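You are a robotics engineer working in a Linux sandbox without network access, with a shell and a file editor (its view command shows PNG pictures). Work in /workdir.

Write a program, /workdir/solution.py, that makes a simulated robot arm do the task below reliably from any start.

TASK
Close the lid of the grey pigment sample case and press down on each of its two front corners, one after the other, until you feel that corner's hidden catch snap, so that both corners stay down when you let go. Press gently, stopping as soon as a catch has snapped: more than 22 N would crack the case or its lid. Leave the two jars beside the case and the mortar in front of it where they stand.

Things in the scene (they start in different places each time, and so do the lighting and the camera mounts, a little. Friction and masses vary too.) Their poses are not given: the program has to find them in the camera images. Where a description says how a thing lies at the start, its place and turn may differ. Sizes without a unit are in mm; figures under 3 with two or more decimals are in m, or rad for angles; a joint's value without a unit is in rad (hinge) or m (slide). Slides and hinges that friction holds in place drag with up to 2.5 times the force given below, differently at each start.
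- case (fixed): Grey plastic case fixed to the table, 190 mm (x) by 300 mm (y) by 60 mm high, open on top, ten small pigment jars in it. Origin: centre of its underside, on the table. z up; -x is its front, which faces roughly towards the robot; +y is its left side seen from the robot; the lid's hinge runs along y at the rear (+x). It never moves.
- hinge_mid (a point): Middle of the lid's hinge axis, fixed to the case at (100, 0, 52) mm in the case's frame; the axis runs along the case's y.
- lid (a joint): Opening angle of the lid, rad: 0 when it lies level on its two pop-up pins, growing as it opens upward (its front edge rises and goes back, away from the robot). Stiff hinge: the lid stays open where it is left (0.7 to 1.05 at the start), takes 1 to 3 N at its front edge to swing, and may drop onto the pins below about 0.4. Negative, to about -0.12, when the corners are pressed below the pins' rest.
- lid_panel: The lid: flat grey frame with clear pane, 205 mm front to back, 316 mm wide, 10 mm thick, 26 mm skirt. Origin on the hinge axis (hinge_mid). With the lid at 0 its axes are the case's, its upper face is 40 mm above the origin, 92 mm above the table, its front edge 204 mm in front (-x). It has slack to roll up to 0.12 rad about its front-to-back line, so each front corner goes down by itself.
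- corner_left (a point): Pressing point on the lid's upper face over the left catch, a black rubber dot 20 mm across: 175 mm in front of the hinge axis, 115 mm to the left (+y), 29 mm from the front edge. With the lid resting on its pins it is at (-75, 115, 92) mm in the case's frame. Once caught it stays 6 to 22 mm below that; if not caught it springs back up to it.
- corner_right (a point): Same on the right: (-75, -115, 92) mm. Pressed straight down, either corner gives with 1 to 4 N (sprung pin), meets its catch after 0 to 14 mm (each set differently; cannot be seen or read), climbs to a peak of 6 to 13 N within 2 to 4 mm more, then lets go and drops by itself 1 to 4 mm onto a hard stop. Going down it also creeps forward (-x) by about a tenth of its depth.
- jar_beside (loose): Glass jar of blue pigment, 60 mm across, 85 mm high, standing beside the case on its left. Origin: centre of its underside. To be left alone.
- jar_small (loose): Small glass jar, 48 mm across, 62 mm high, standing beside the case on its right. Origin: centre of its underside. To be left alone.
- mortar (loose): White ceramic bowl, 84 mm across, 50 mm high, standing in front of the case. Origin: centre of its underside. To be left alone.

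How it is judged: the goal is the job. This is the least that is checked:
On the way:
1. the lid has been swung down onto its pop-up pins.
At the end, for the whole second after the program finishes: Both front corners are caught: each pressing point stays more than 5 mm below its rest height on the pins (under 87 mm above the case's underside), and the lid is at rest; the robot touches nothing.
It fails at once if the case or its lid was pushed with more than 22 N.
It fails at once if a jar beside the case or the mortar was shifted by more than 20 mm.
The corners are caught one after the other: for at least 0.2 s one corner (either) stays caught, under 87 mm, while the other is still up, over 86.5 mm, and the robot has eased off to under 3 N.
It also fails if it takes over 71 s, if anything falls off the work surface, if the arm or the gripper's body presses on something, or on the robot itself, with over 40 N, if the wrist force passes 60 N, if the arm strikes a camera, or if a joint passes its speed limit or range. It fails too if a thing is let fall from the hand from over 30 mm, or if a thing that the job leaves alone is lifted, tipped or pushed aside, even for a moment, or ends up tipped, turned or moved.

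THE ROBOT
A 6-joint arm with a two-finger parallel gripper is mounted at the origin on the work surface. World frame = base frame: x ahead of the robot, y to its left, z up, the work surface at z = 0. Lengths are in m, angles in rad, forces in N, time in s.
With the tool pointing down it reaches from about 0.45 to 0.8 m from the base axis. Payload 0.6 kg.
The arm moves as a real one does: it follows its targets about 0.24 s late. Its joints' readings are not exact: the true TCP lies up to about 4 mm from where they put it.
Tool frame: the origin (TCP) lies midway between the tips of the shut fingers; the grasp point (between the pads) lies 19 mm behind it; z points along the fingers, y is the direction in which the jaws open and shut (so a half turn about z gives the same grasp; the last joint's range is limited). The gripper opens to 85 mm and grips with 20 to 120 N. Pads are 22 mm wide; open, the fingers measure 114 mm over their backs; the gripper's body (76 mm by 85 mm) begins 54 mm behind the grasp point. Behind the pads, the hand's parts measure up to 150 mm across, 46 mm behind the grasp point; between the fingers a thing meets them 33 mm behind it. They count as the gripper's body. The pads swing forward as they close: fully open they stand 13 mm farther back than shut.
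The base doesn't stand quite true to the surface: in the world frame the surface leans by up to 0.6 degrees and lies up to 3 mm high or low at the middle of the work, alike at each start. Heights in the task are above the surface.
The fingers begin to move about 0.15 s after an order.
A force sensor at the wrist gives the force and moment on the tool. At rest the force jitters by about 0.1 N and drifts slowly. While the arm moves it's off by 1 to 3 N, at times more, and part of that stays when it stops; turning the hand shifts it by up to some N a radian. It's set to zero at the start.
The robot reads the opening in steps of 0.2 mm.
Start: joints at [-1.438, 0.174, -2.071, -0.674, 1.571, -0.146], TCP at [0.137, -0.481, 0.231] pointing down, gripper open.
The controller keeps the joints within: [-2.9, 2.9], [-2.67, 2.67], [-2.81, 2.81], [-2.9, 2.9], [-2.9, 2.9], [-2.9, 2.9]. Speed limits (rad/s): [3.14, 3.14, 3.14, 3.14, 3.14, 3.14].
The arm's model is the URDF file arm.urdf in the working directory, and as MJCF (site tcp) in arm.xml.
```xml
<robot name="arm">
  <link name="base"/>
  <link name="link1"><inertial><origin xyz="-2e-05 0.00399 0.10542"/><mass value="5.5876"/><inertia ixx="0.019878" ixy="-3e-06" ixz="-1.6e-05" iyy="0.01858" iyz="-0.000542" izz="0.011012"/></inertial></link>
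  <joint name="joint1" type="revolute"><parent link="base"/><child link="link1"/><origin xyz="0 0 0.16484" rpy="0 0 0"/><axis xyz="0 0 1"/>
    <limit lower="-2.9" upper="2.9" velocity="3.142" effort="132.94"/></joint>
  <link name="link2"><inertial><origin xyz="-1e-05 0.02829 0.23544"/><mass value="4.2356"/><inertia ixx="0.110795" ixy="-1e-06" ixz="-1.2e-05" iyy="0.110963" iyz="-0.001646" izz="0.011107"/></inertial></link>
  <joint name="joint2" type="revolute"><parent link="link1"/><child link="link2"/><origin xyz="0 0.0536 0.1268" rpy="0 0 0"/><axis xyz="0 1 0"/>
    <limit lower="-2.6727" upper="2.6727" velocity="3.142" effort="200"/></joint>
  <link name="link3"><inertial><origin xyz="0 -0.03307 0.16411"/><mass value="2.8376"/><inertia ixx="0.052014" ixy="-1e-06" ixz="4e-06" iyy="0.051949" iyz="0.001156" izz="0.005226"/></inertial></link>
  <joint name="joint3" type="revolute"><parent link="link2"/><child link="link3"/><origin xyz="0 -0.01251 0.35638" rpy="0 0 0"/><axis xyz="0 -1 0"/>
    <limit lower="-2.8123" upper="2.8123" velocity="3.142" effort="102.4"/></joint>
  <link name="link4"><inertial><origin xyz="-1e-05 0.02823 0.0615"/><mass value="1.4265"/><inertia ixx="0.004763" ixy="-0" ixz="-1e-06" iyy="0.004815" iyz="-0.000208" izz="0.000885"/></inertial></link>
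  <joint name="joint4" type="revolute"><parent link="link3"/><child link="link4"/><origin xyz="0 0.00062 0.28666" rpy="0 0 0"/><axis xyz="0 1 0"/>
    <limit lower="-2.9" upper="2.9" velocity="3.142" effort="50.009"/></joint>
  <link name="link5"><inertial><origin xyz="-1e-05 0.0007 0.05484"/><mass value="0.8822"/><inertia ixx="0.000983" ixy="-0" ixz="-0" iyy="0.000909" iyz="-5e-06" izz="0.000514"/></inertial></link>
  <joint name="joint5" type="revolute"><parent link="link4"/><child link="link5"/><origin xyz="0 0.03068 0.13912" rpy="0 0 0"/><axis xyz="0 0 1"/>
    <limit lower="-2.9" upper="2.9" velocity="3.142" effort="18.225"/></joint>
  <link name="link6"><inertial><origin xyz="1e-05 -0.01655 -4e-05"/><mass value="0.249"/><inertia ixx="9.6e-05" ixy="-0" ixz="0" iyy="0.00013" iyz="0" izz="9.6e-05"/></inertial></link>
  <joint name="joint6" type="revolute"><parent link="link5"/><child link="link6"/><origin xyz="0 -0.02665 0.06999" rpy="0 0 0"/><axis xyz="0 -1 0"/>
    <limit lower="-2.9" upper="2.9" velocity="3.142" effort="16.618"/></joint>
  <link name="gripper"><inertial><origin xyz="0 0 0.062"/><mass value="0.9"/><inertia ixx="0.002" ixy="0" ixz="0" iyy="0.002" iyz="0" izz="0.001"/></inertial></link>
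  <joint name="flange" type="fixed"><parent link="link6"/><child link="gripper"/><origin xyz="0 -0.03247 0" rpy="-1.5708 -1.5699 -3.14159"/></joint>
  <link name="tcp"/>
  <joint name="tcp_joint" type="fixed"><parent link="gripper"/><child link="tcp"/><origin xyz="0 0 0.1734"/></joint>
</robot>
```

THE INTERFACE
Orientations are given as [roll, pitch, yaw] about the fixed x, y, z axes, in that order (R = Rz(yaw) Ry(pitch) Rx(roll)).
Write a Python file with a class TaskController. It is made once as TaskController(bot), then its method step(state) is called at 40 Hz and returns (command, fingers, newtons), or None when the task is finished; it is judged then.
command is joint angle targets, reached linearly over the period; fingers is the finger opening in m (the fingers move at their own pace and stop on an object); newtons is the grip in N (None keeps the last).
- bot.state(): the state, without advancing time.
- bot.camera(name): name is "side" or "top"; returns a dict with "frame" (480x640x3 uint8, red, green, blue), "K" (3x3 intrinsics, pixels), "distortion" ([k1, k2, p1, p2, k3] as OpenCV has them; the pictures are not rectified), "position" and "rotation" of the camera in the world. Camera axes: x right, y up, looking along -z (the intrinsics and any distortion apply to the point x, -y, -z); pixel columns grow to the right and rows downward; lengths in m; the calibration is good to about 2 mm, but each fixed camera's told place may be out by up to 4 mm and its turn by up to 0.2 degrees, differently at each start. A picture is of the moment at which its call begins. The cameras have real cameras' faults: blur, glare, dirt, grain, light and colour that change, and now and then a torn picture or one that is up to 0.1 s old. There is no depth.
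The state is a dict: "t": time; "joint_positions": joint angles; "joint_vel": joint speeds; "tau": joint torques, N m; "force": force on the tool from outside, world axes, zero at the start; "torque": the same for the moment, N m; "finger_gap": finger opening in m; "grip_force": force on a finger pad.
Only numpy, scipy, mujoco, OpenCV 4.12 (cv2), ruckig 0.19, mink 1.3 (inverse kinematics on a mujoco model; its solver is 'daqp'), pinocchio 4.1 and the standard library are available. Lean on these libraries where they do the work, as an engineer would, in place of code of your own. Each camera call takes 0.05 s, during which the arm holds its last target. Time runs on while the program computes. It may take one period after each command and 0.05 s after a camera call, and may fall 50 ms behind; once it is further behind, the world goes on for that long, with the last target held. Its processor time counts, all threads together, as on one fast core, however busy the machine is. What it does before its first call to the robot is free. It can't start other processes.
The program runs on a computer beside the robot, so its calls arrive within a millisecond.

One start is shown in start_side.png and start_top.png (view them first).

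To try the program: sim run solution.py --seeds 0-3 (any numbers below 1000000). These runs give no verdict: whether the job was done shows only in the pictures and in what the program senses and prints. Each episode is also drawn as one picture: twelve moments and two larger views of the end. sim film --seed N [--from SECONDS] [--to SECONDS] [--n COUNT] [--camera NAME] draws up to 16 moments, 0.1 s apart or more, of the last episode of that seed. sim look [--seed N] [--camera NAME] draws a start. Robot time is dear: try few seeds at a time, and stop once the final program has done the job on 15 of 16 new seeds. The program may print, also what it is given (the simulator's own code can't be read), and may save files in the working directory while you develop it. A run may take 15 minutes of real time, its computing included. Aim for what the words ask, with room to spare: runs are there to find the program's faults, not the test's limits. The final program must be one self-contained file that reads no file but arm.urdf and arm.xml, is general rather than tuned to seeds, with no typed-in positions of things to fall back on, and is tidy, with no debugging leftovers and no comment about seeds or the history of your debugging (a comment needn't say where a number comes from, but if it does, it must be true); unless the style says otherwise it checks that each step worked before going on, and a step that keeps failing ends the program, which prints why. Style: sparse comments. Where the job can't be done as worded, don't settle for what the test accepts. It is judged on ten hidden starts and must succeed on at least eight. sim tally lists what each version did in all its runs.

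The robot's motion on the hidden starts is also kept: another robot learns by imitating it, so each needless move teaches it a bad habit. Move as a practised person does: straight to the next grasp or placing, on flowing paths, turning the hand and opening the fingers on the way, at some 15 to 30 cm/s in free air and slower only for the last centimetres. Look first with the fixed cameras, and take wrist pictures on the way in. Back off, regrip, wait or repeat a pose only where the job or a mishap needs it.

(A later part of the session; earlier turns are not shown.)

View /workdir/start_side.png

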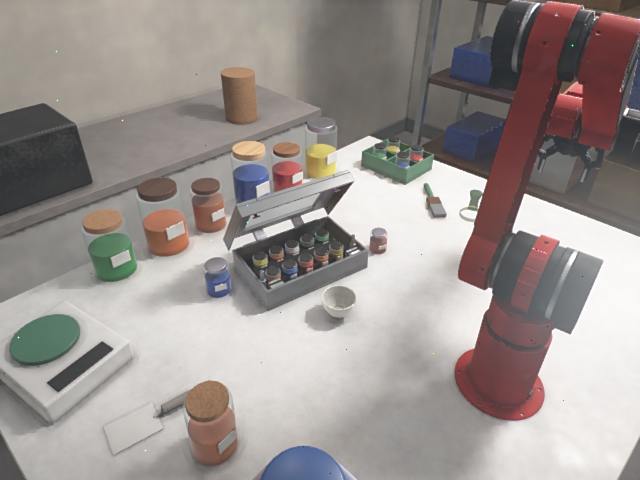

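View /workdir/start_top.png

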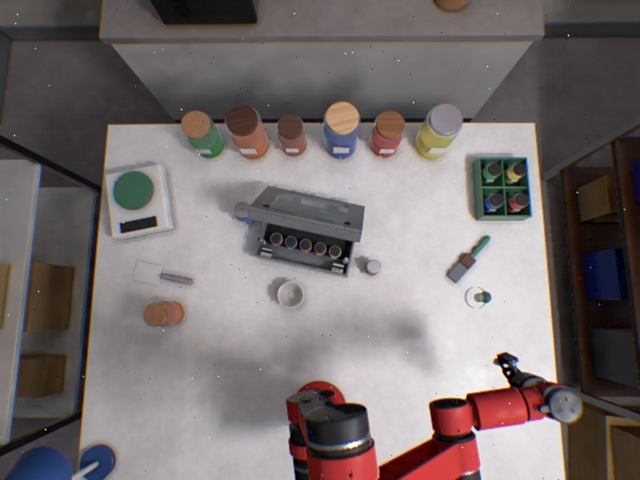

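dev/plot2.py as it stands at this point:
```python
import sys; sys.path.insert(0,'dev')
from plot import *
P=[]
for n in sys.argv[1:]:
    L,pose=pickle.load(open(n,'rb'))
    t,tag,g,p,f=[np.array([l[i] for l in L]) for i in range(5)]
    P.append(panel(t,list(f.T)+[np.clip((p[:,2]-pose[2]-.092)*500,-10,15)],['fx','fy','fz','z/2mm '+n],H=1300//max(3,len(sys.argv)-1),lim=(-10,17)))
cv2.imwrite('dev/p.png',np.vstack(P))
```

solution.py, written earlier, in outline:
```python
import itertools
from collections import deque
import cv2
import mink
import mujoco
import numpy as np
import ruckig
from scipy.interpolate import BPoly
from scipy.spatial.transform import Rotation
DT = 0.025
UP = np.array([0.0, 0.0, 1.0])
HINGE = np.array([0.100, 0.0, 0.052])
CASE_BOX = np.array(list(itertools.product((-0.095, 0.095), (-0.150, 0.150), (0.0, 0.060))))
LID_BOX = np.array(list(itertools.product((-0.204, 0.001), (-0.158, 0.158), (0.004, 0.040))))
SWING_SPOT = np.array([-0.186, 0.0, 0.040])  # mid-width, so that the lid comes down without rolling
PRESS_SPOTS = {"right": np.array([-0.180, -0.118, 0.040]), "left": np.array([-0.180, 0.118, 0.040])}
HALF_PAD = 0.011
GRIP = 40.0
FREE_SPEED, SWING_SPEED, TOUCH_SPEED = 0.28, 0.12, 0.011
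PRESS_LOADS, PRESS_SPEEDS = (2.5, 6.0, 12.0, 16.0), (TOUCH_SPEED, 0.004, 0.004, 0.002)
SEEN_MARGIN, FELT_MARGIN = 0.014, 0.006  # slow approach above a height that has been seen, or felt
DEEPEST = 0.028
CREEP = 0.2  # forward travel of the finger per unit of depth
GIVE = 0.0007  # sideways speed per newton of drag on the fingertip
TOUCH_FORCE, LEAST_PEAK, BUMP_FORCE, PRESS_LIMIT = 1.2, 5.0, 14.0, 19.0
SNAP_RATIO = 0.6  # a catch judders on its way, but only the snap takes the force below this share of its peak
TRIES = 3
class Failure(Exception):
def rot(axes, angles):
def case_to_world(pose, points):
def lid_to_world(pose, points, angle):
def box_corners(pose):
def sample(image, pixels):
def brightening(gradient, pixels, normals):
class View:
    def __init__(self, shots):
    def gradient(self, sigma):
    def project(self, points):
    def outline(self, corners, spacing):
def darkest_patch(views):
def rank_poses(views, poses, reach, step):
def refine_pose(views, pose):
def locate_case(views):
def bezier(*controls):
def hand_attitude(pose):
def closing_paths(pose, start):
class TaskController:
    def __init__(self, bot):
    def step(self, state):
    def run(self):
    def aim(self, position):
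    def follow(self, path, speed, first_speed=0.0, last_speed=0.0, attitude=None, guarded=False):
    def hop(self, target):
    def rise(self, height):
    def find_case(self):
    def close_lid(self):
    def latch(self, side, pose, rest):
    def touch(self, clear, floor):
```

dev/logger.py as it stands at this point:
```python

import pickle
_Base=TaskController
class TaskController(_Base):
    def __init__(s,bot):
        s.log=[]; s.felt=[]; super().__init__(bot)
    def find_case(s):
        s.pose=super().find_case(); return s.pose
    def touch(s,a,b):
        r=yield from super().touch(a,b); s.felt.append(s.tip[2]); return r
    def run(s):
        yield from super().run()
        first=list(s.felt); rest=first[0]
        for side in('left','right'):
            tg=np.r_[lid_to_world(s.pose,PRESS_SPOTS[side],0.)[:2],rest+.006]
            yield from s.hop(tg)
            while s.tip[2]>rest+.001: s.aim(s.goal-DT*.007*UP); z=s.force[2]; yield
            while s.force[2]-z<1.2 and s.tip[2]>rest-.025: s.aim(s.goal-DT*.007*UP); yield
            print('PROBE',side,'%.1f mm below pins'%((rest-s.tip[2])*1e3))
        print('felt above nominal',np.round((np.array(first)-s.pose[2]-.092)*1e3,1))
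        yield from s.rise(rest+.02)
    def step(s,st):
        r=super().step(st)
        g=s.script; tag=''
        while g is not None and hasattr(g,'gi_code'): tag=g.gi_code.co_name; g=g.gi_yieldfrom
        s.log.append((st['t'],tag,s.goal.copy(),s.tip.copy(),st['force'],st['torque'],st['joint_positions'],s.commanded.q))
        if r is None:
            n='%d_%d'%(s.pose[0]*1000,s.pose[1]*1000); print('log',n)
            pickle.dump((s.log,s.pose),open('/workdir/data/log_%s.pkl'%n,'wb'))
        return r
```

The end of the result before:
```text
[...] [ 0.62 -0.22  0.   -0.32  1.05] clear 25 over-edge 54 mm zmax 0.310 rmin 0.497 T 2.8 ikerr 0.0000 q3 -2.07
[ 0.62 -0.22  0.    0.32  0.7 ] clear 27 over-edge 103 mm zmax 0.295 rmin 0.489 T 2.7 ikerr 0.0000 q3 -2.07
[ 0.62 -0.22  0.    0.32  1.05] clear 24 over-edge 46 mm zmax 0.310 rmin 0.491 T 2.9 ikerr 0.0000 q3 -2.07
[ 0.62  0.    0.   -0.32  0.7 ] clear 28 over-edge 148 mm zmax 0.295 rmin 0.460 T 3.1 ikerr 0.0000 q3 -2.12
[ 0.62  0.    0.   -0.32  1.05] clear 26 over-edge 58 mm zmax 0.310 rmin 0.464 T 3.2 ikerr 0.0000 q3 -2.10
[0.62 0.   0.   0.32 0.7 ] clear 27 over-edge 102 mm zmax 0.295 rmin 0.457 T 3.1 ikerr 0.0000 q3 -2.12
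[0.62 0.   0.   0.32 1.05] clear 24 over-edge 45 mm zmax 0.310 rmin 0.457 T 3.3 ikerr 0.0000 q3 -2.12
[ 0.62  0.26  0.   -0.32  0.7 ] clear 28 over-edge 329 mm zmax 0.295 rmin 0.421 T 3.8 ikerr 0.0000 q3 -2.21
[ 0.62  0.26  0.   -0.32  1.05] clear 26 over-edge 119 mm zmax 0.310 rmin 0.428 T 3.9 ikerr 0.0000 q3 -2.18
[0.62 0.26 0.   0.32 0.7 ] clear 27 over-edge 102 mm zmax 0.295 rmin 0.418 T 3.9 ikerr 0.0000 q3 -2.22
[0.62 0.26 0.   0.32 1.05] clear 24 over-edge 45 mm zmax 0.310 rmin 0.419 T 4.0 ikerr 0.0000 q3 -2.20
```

```bash
cd /workdir; cat solution.py dev/logger.py > dev/exp2.py; sim run dev/exp2.py --seeds 11-12;  sim run dev/exp2.py --seeds 5; python dev/plot2.py $(ls -t data/log_*|head -3)
```

View /workdir/dev/p.png

```text
seed 11: ran (21.74 s, 0.17 s of it while the program computed)
  peaks (forces smoothed over 0.04 s; joint_speed as a share of its limit): {'wrist_N': 13.42, 'joint_speed': 0.21}
  printed:
    Case at (0.489, -0.160), yaw 0.13, lid open 0.97 rad.
    The lid is on its pins.
    The right corner snapped at 12.5 N.
    The left corner snapped at 12.3 N.
    Both corners are caught.
    PROBE left 3.8 mm below pins
    PROBE right 11.6 mm below pins
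    felt above nominal [3.8 2.4 3.5]
    log 489_-160
seed 12: ran (24.9 s, 0.07 s of it while the program computed)
  peaks (forces smoothed over 0.04 s; joint_speed as a share of its limit): {'wrist_N': 17.97, 'joint_speed': 0.2}
  printed:
    Case at (0.472, 0.144), yaw -0.19, lid open 0.99 rad.
    The lid is on its pins.
    The right corner snapped at 17.9 N.
    The left corner snapped at 18.1 N.
    Both corners are caught.
    PROBE left 8.5 mm below pins
    PROBE right 9.1 mm below pins
    felt above nominal [6.5 5.3 6. ]
    log 471_144
seed 11 drawn, picture: /workdir/pics/film_20_11.png
seed 12 drawn, picture: /workdir/pics/film_20_12.png
2 run
seed 5: ran (23.95 s, 0.07 s of it while the program computed)
  peaks (forces smoothed over 0.04 s; joint_speed as a share of its limit): {'wrist_N': 15.49, 'joint_speed': 0.2}
  printed:
    Case at (0.507, 0.127), yaw -0.13, lid open 0.88 rad.
    The lid is on its pins.
    The right corner snapped at 14.2 N.
    The left corner snapped at 15.3 N.
    Both corners are caught.
    PROBE left 11.6 mm below pins
    PROBE right 9.9 mm below pins
    felt above nominal [5.5 4.5 5. ]
    log 507_126
seed 5 drawn, picture: /workdir/pics/film_21_5.png
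1 run
```

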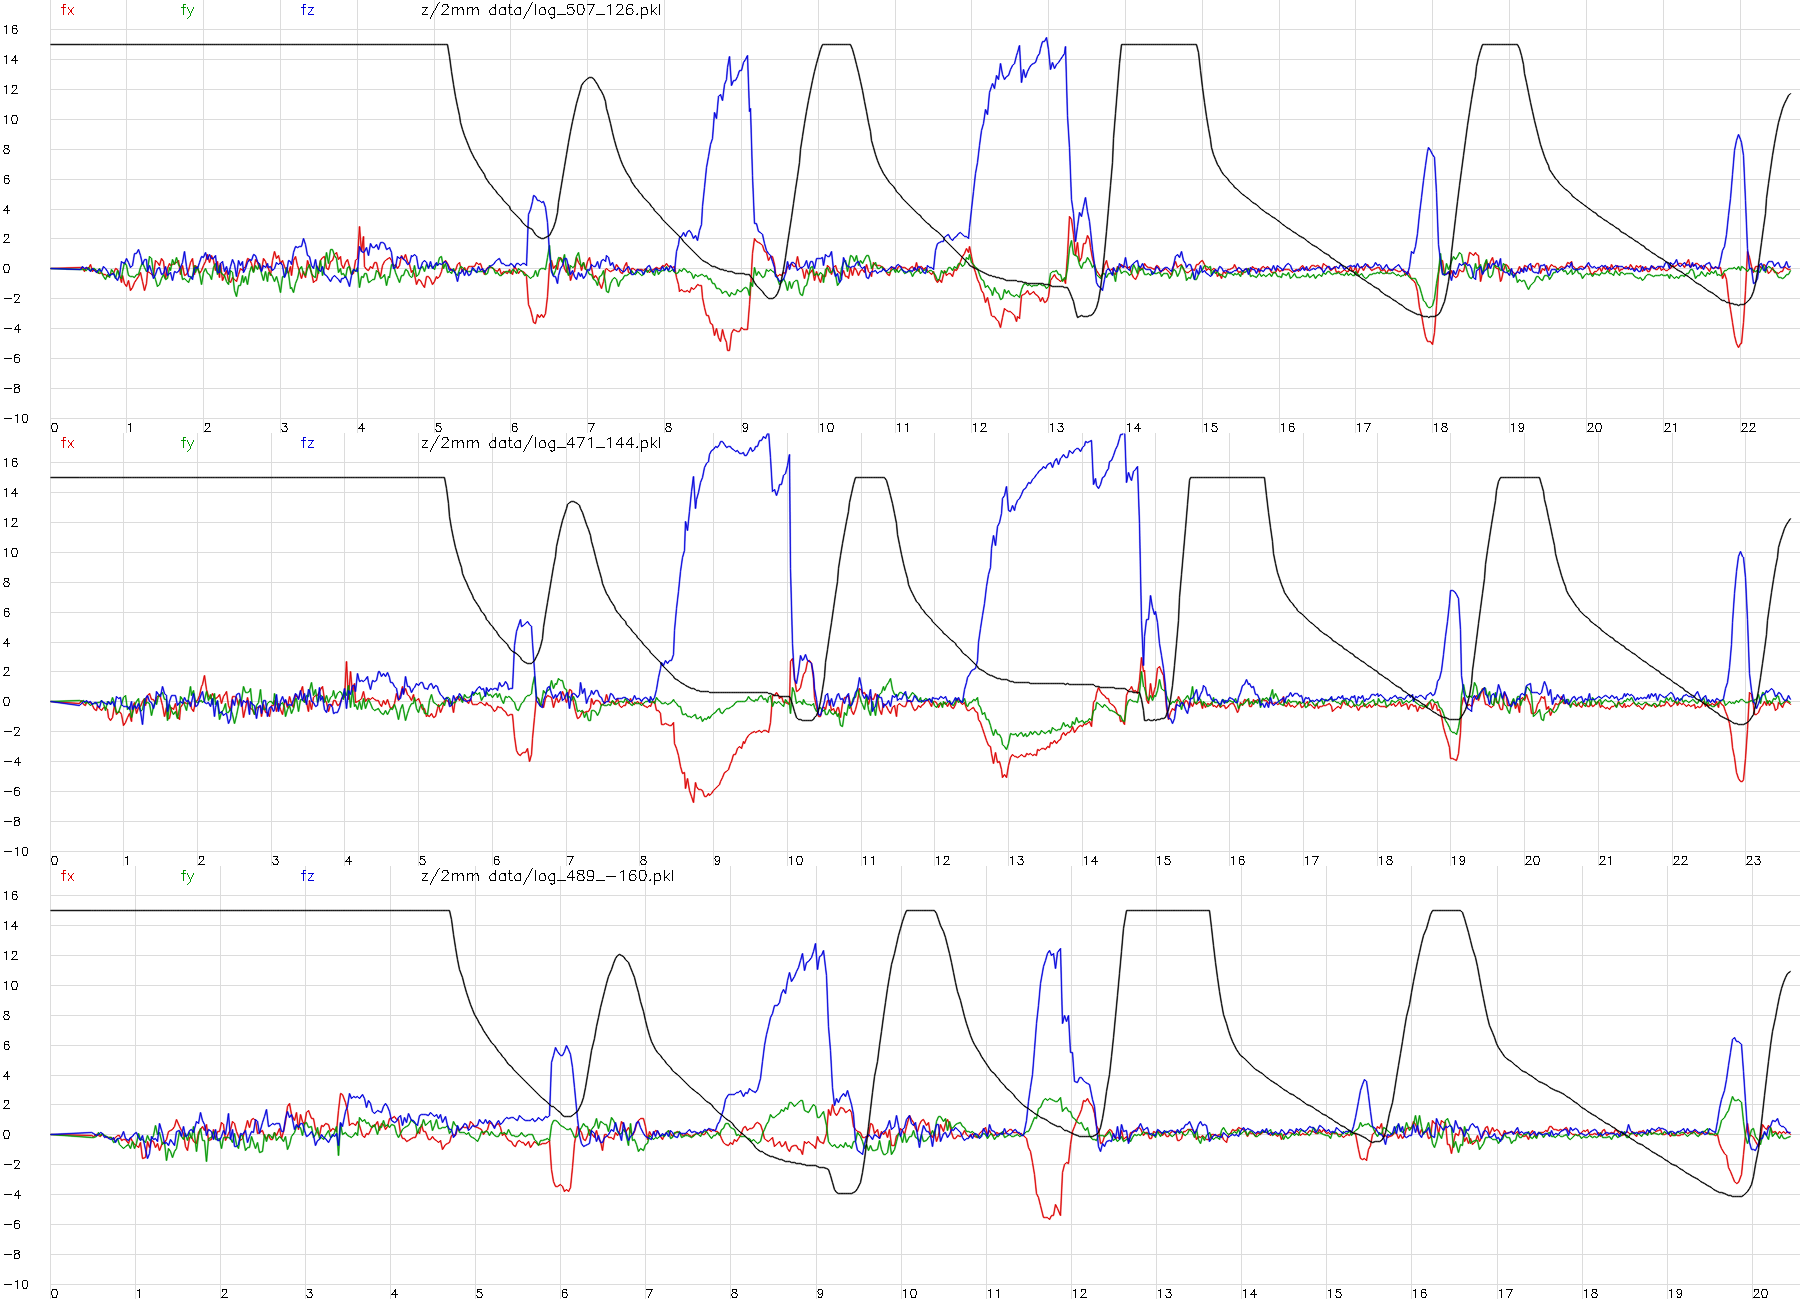

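```bash
cd /workdir; cat > dev/fz.py <<'E'
import sys,pickle,numpy as np,cv2
P=[]
for n in sys.argv[1:]:
    L,pose=pickle.load(open(n,'rb'))
    t,tag,g,p,f=[np.array([l[i] for l in L]) for i in range(5)]
    im=np.full((400,620,3),255,np.uint8); d=(.092+pose[2]-p[:,2])*1e3
    X=lambda a:30+(a+8)*22; Y=lambda a:380-a*18
    for k in range(-8,19,2): cv2.line(im,(X(k),0),(X(k),400),(225,)*3); cv2.putText(im,str(k),(X(k),396),0,.4,0)
    for k in range(0,21,2): cv2.line(im,(0,Y(k)),(620,Y(k)),(225,)*3); cv2.putText(im,str(k),(0,Y(k)),0,.4,0)
    seg=np.split(np.where(d>-8)[0],np.where(np.diff(np.where(d>-8)[0])>1)[0]+1)
    seg=[s for s in seg if f[s,2].max()>7 or s is not seg[0]]
    for s,c in zip(seg,[(0,0,220),(220,0,0),(220,180,100),(120,170,255)]):
        pts=np.c_[X(d[s]),Y(f[s,2])].astype(np.int32); cv2.polylines(im,[pts],False,c,1,cv2.LINE_AA)
        for a in pts: cv2.circle(im,tuple(a),2,c,-1)
    cv2.putText(im,n,(350,20),0,.5,0); P.append(im)
while len(P)%3: P.append(P[0]*0)
cv2.imwrite('dev/p.png',np.vstack([np.hstack(P[i:i+3]) for i in range(0,len(P),3)]))
E
python dev/fz.py data/log_507_126.pkl data/log_471_144.pkl data/log_489_-160.pkl data/log_558_-159.pkl log_549.pkl
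python - <<'E'
import pickle,numpy as np,sys
sys.path.insert(0,'.')
from solution import *
np.set_printoptions(precision=2,suppress=True,linewidth=200)
for n,side,a,b in(('471_144','right',8.4,10.3),('489_-160','left',11.4,12.4)):
  L,pose=pickle.load(open('data/log_%s.pkl'%n,'rb'));R=rot('z',pose[3]);o=lid_to_world(pose,PRESS_SPOTS[side],0)
  for l in L:
    if a<l[0]<b and (round(l[0]/.025)%2==0 or a>11): print('%.2f'%l[0],l[1],(l[2]-o)@R*1e3,(l[3]-o)@R*1e3,l[4]@R,l[5]@R)
E
```

View /workdir/dev/p.png

```text
8.45 press [-0.61 -0.04  0.46] [ 0.09 -0.02  3.36] [-1.42 -0.14  3.2 ] [-0.06  0.23  0.  ]
8.50 press [-0.76 -0.06  0.11] [ 0.16 -0.05  2.98] [-3.07 -0.71  6.25] [-0.15  0.62  0.02]
8.55 press [-0.93 -0.09 -0.09] [ 0.3  -0.15  2.64] [-4.23 -1.13  8.71] [-0.23  0.85  0.02]
8.60 press [-1.12 -0.15 -0.29] [ 0.4  -0.22  2.31] [-4.51 -1.73 10.13] [-0.33  0.98  0.05]
8.65 press [-1.34 -0.21 -0.49] [ 0.48 -0.32  2.03] [-4.87 -1.94 11.5 ] [-0.37  1.05  0.05]
8.70 press [-1.56 -0.28 -0.67] [ 0.57 -0.36  1.83] [-6.07 -2.23 14.09] [-0.43  1.38  0.06]
8.75 press [-1.8  -0.35 -0.82] [ 0.58 -0.43  1.65] [-5.15 -1.86 12.94] [-0.45  1.14  0.06]
8.80 press [-2.02 -0.43 -0.99] [ 0.63 -0.49  1.46] [-5.57 -2.23 14.02] [-0.43  1.25  0.05]
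8.85 press [-2.24 -0.5  -1.13] [ 0.67 -0.5   1.4 ] [-5.61 -2.4  15.01] [-0.46  1.31  0.06]
8.90 press [-2.47 -0.58 -1.24] [ 0.68 -0.52  1.34] [-5.98 -2.37 15.97] [-0.45  1.34  0.05]
8.95 press [-2.69 -0.66 -1.35] [ 0.66 -0.54  1.29] [-5.94 -2.26 16.57] [-0.41  1.36  0.06]
9.00 press [-2.91 -0.73 -1.45] [ 0.67 -0.53  1.27] [-5.68 -1.91 16.92] [-0.38  1.33  0.05]
9.05 press [-3.13 -0.79 -1.55] [ 0.65 -0.54  1.25] [-5.47 -1.58 17.03] [-0.36  1.28  0.04]
9.10 press [-3.33 -0.85 -1.65] [ 0.63 -0.56  1.24] [-5.11 -1.7  17.43] [-0.3   1.21  0.05]
9.15 press [-3.51 -0.91 -1.75] [ 0.63 -0.57  1.24] [-4.57 -1.49 17.22] [-0.27  1.12  0.04]
9.20 press [-3.69 -0.95 -1.85] [ 0.61 -0.57  1.25] [-4.37 -1.31 17.07] [-0.21  1.02  0.04]
9.25 press [-3.85 -1.   -1.95] [ 0.6  -0.57  1.25] [-3.85 -1.1  16.99] [-0.16  0.95  0.02]
9.30 press [-3.99 -1.03 -2.05] [ 0.58 -0.58  1.25] [-3.44 -0.69 16.8 ] [-0.13  0.85  0.02]
9.35 press [-4.12 -1.05 -2.15] [ 0.57 -0.59  1.25] [-2.96 -0.56 16.6 ] [-0.1   0.77  0.02]
9.40 press [-4.24 -1.06 -2.25] [ 0.56 -0.59  1.26] [-2.62 -0.5  16.7 ] [-0.05  0.72  0.02]
9.45 press [-4.35 -1.08 -2.35] [ 0.56 -0.6   1.25] [-2.44 -0.39 16.48] [-0.04  0.66  0.02]
9.50 press [-4.44 -1.09 -2.45] [ 0.56 -0.61  1.25] [-2.14 -0.25 17.  ] [-0.01  0.62  0.01]
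9.55 press [-4.53 -1.1  -2.55] [ 0.54 -0.62  1.23] [-1.97 -0.35 16.92] [0.   0.6  0.02]
9.60 press [-4.62 -1.11 -2.65] [ 0.55 -0.61  1.22] [-2.   -0.27 17.11] [0.01 0.58 0.01]
9.65 press [-4.7  -1.11 -2.75] [ 0.54 -0.62  1.2 ] [-2.11  0.01 17.5 ] [0.01 0.59 0.01]
9.70 press [-4.79 -1.11 -2.85] [ 0.55 -0.6   1.18] [-1.9  -0.18 17.64] [0.02 0.59 0.01]
9.75 press [-4.88 -1.12 -2.95] [ 0.54 -0.62  1.15] [-2.07 -0.1  18.23] [0.01 0.61 0.01]
9.80 press [-4.93 -1.12 -3.06] [ 0.47 -0.66  0.98] [ 0.46 -0.24 14.08] [0.04 0.02 0.01]
9.85 press [-4.95 -1.12 -3.21] [ 0.41 -0.67  0.83] [ 0.65 -0.   13.85] [ 0.08 -0.02 -0.01]
9.90 press [-4.96 -1.12 -3.36] [ 0.42 -0.68  0.77] [ 0.24  0.   14.55] [ 0.08  0.04 -0.  ]
9.95 press [-4.97 -1.12 -3.5 ] [ 0.44 -0.66  0.74] [ 0.02 -0.3  15.18] [ 0.05  0.08 -0.  ]
10.00 press [-5.   -1.12 -3.62] [ 0.44 -0.67  0.68] [-0.14 -0.05 15.84] [0.04 0.17 0.02]
10.05 press [-5.   -1.13 -3.76] [ 0.29 -0.7   0.48] [ 2.81 -0.23  8.92] [ 0.09 -0.49  0.  ]
10.10 follow [-5.   -1.11 -3.13] [-1.91 -0.8  -1.37] [1.5  0.94 1.51] [ 0.16 -0.4  -0.03]
10.15 follow [-5.   -1.03 -2.01] [-3.37 -1.05 -2.4 ] [0.71 0.16 2.04] [ 0.05 -0.34  0.01]
10.20 follow [-4.99 -0.64  0.07] [-3.37 -1.07 -2.5 ] [1.56 0.12 2.73] [ 0.07 -0.38 -0.02]
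10.25 follow [-4.96  0.59  3.37] [-3.38 -1.05 -2.49] [2.01 0.25 3.15] [ 0.08 -0.43 -0.02]
11.42 touch [0.  0.  1.3] [ 0.1  -0.15  4.2 ] [ 0.06 -0.03 -0.08] [ 0.   -0.05  0.  ]
11.44 touch [0.   0.   1.03] [ 0.08 -0.12  3.9 ] [-0.06  0.   -0.07] [ 0.01 -0.04 -0.01]
11.47 touch [0.   0.   0.75] [ 0.14 -0.13  3.67] [-0.21  0.24  0.98] [0.04 0.02 0.01]
11.49 press [-0.07  0.01  0.48] [ 0.22 -0.15  3.49] [-0.8   0.3   2.24] [0.14 0.16 0.01]
11.52 press [-0.14  0.02  0.21] [ 0.26 -0.1   3.27] [-1.04  0.61  3.18] [ 0.17  0.24 -0.  ]
11.54 press [-0.21  0.03 -0.01] [ 0.32 -0.08  3.07] [-1.71  1.06  4.05] [0.23 0.32 0.  ]
11.57 press [-0.28  0.06 -0.17] [ 0.36 -0.08  2.87] [-2.46  1.48  5.72] [0.33 0.5  0.01]
11.59 press [-0.35  0.09 -0.27] [ 0.42 -0.07  2.71] [-3.73  1.61  7.46] [0.44 0.73 0.01]
11.62 press [-0.44  0.12 -0.37] [ 0.46 -0.05  2.55] [-3.91  2.3   8.69] [ 0.5   0.84 -0.01]
11.64 press [-0.53  0.17 -0.47] [ 0.51 -0.02  2.36] [-4.43  2.43 10.16] [0.56 0.97 0.01]
11.67 press [-0.64  0.22 -0.57] [ 0.54 -0.01  2.19] [-5.2   2.99 11.28] [0.65 1.09 0.01]
11.69 press [-0.75  0.27 -0.67] [0.55 0.03 2.01] [-5.14  3.12 11.67] [0.66 1.12 0.  ]
11.72 press [-0.86  0.33 -0.77] [0.57 0.05 1.84] [-5.17  3.01 12.16] [0.68 1.11 0.  ]
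11.74 press [-0.98  0.38 -0.87] [0.56 0.08 1.66] [-5.3   3.14 12.38] [0.73 1.16 0.01]
11.77 press [-1.09  0.44 -0.96] [0.55 0.09 1.51] [-5.02  3.04 12.02] [ 0.69  1.06 -0.  ]
11.79 press [-1.2   0.5  -1.06] [0.56 0.1  1.36] [-5.04  3.01 12.17] [0.72 1.1  0.  ]
11.82 press [-1.3   0.55 -1.16] [0.53 0.13 1.21] [-4.34  2.84 11.17] [ 0.65  0.93 -0.01]
11.84 press [-1.4   0.6  -1.26] [0.54 0.14 1.1 ] [-4.61  2.87 12.22] [ 0.69  0.99 -0.  ]
11.87 press [-1.5   0.66 -1.36] [0.55 0.15 1.05] [-5.02  3.18 12.45] [0.69 1.   0.  ]
11.89 press [-1.59  0.7  -1.46] [0.45 0.22 0.82] [-2.3   1.87  7.48] [0.42 0.41 0.  ]
11.92 press [-1.65  0.74 -1.56] [0.42 0.24 0.59] [-1.77  2.01  7.99] [0.46 0.37 0.  ]
11.94 press [-1.7   0.78 -1.66] [0.42 0.24 0.53] [-1.62  2.09  7.59] [0.46 0.36 0.01]
11.97 press [-1.75  0.81 -1.76] [0.39 0.27 0.47] [-1.71  1.81  7.97] [0.36 0.32 0.  ]
11.99 follow [-1.75  0.81 -1.48] [0.38 0.29 0.36] [-0.47  1.65  5.52] [0.29 0.13 0.01]
12.02 follow [-1.75  0.81 -1.15] [0.28 0.32 0.15] [0.36 1.12 5.5 ] [ 0.26 -0.06 -0.01]
12.04 follow [-1.75  0.81 -0.7 ] [0.23 0.33 0.02] [0.69 1.02 3.57] [ 0.21 -0.16  0.  ]
12.07 follow [-1.75  0.81 -0.07] [ 0.18  0.34 -0.09] [1.16 0.67 3.53] [ 0.12 -0.27 -0.01]
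12.09 follow [-1.75  0.81  0.78] [ 0.16  0.34 -0.17] [1.47 0.59 3.84] [ 0.13 -0.29 -0.01]
12.12 follow [-1.75  0.81  1.93] [ 0.13  0.35 -0.23] [1.76 0.56 3.81] [ 0.11 -0.33 -0.01]
12.14 follow [-1.75  0.81  3.41] [ 0.09  0.37 -0.24] [2.34 0.16 3.62] [ 0.04 -0.45 -0.  ]
12.17 follow [-1.75  0.81  5.25] [ 0.03  0.38 -0.25] [ 2.23 -0.02  3.49] [ 0.02 -0.45 -0.  ]
12.19 follow [-1.75  0.81  7.44] [-0.09  0.41 -0.28] [2.47 0.14 3.45] [-0.01 -0.46 -0.02]
12.22 follow [-1.75  0.81  9.99] [-0.28  0.42 -0.26] [ 2.15 -0.34  3.34] [-0.05 -0.43 -0.01]
12.24 follow [-1.75  0.81 12.82] [-0.69  0.5  -0.2 ] [ 1.84 -0.56  2.36] [-0.08 -0.34 -0.01]
12.27 follow [-1.75  0.81 15.9 ] [-1.33  0.68 -0.13] [ 1.37 -0.54  1.88] [-0.08 -0.25  0.  ]
12.29 follow [-1.75  0.81 19.15] [-2.15  1.02 -0.  ] [ 0.59 -0.48  0.54] [-0.05 -0.11 -0.01]
12.32 follow [-1.75  0.81 22.53] [-3.04  1.44  0.3 ] [ 0.35 -0.07 -0.79] [ 0.01 -0.04 -0.01]
12.34 follow [-1.75  0.81 25.97] [-3.83  1.85  0.95] [-0.56  0.01 -1.09] [ 0.02 -0.    0.  ]
12.37 follow [-1.75  0.81 29.42] [-4.29  2.07  2.11] [-0.51  0.03 -0.59] [ 0.01 -0.01 -0.01]
12.39 follow [-1.75  0.81 32.82] [-4.34  2.08  3.79] [-0.12 -0.12 -0.78] [ 0.02 -0.03  0.01]
```

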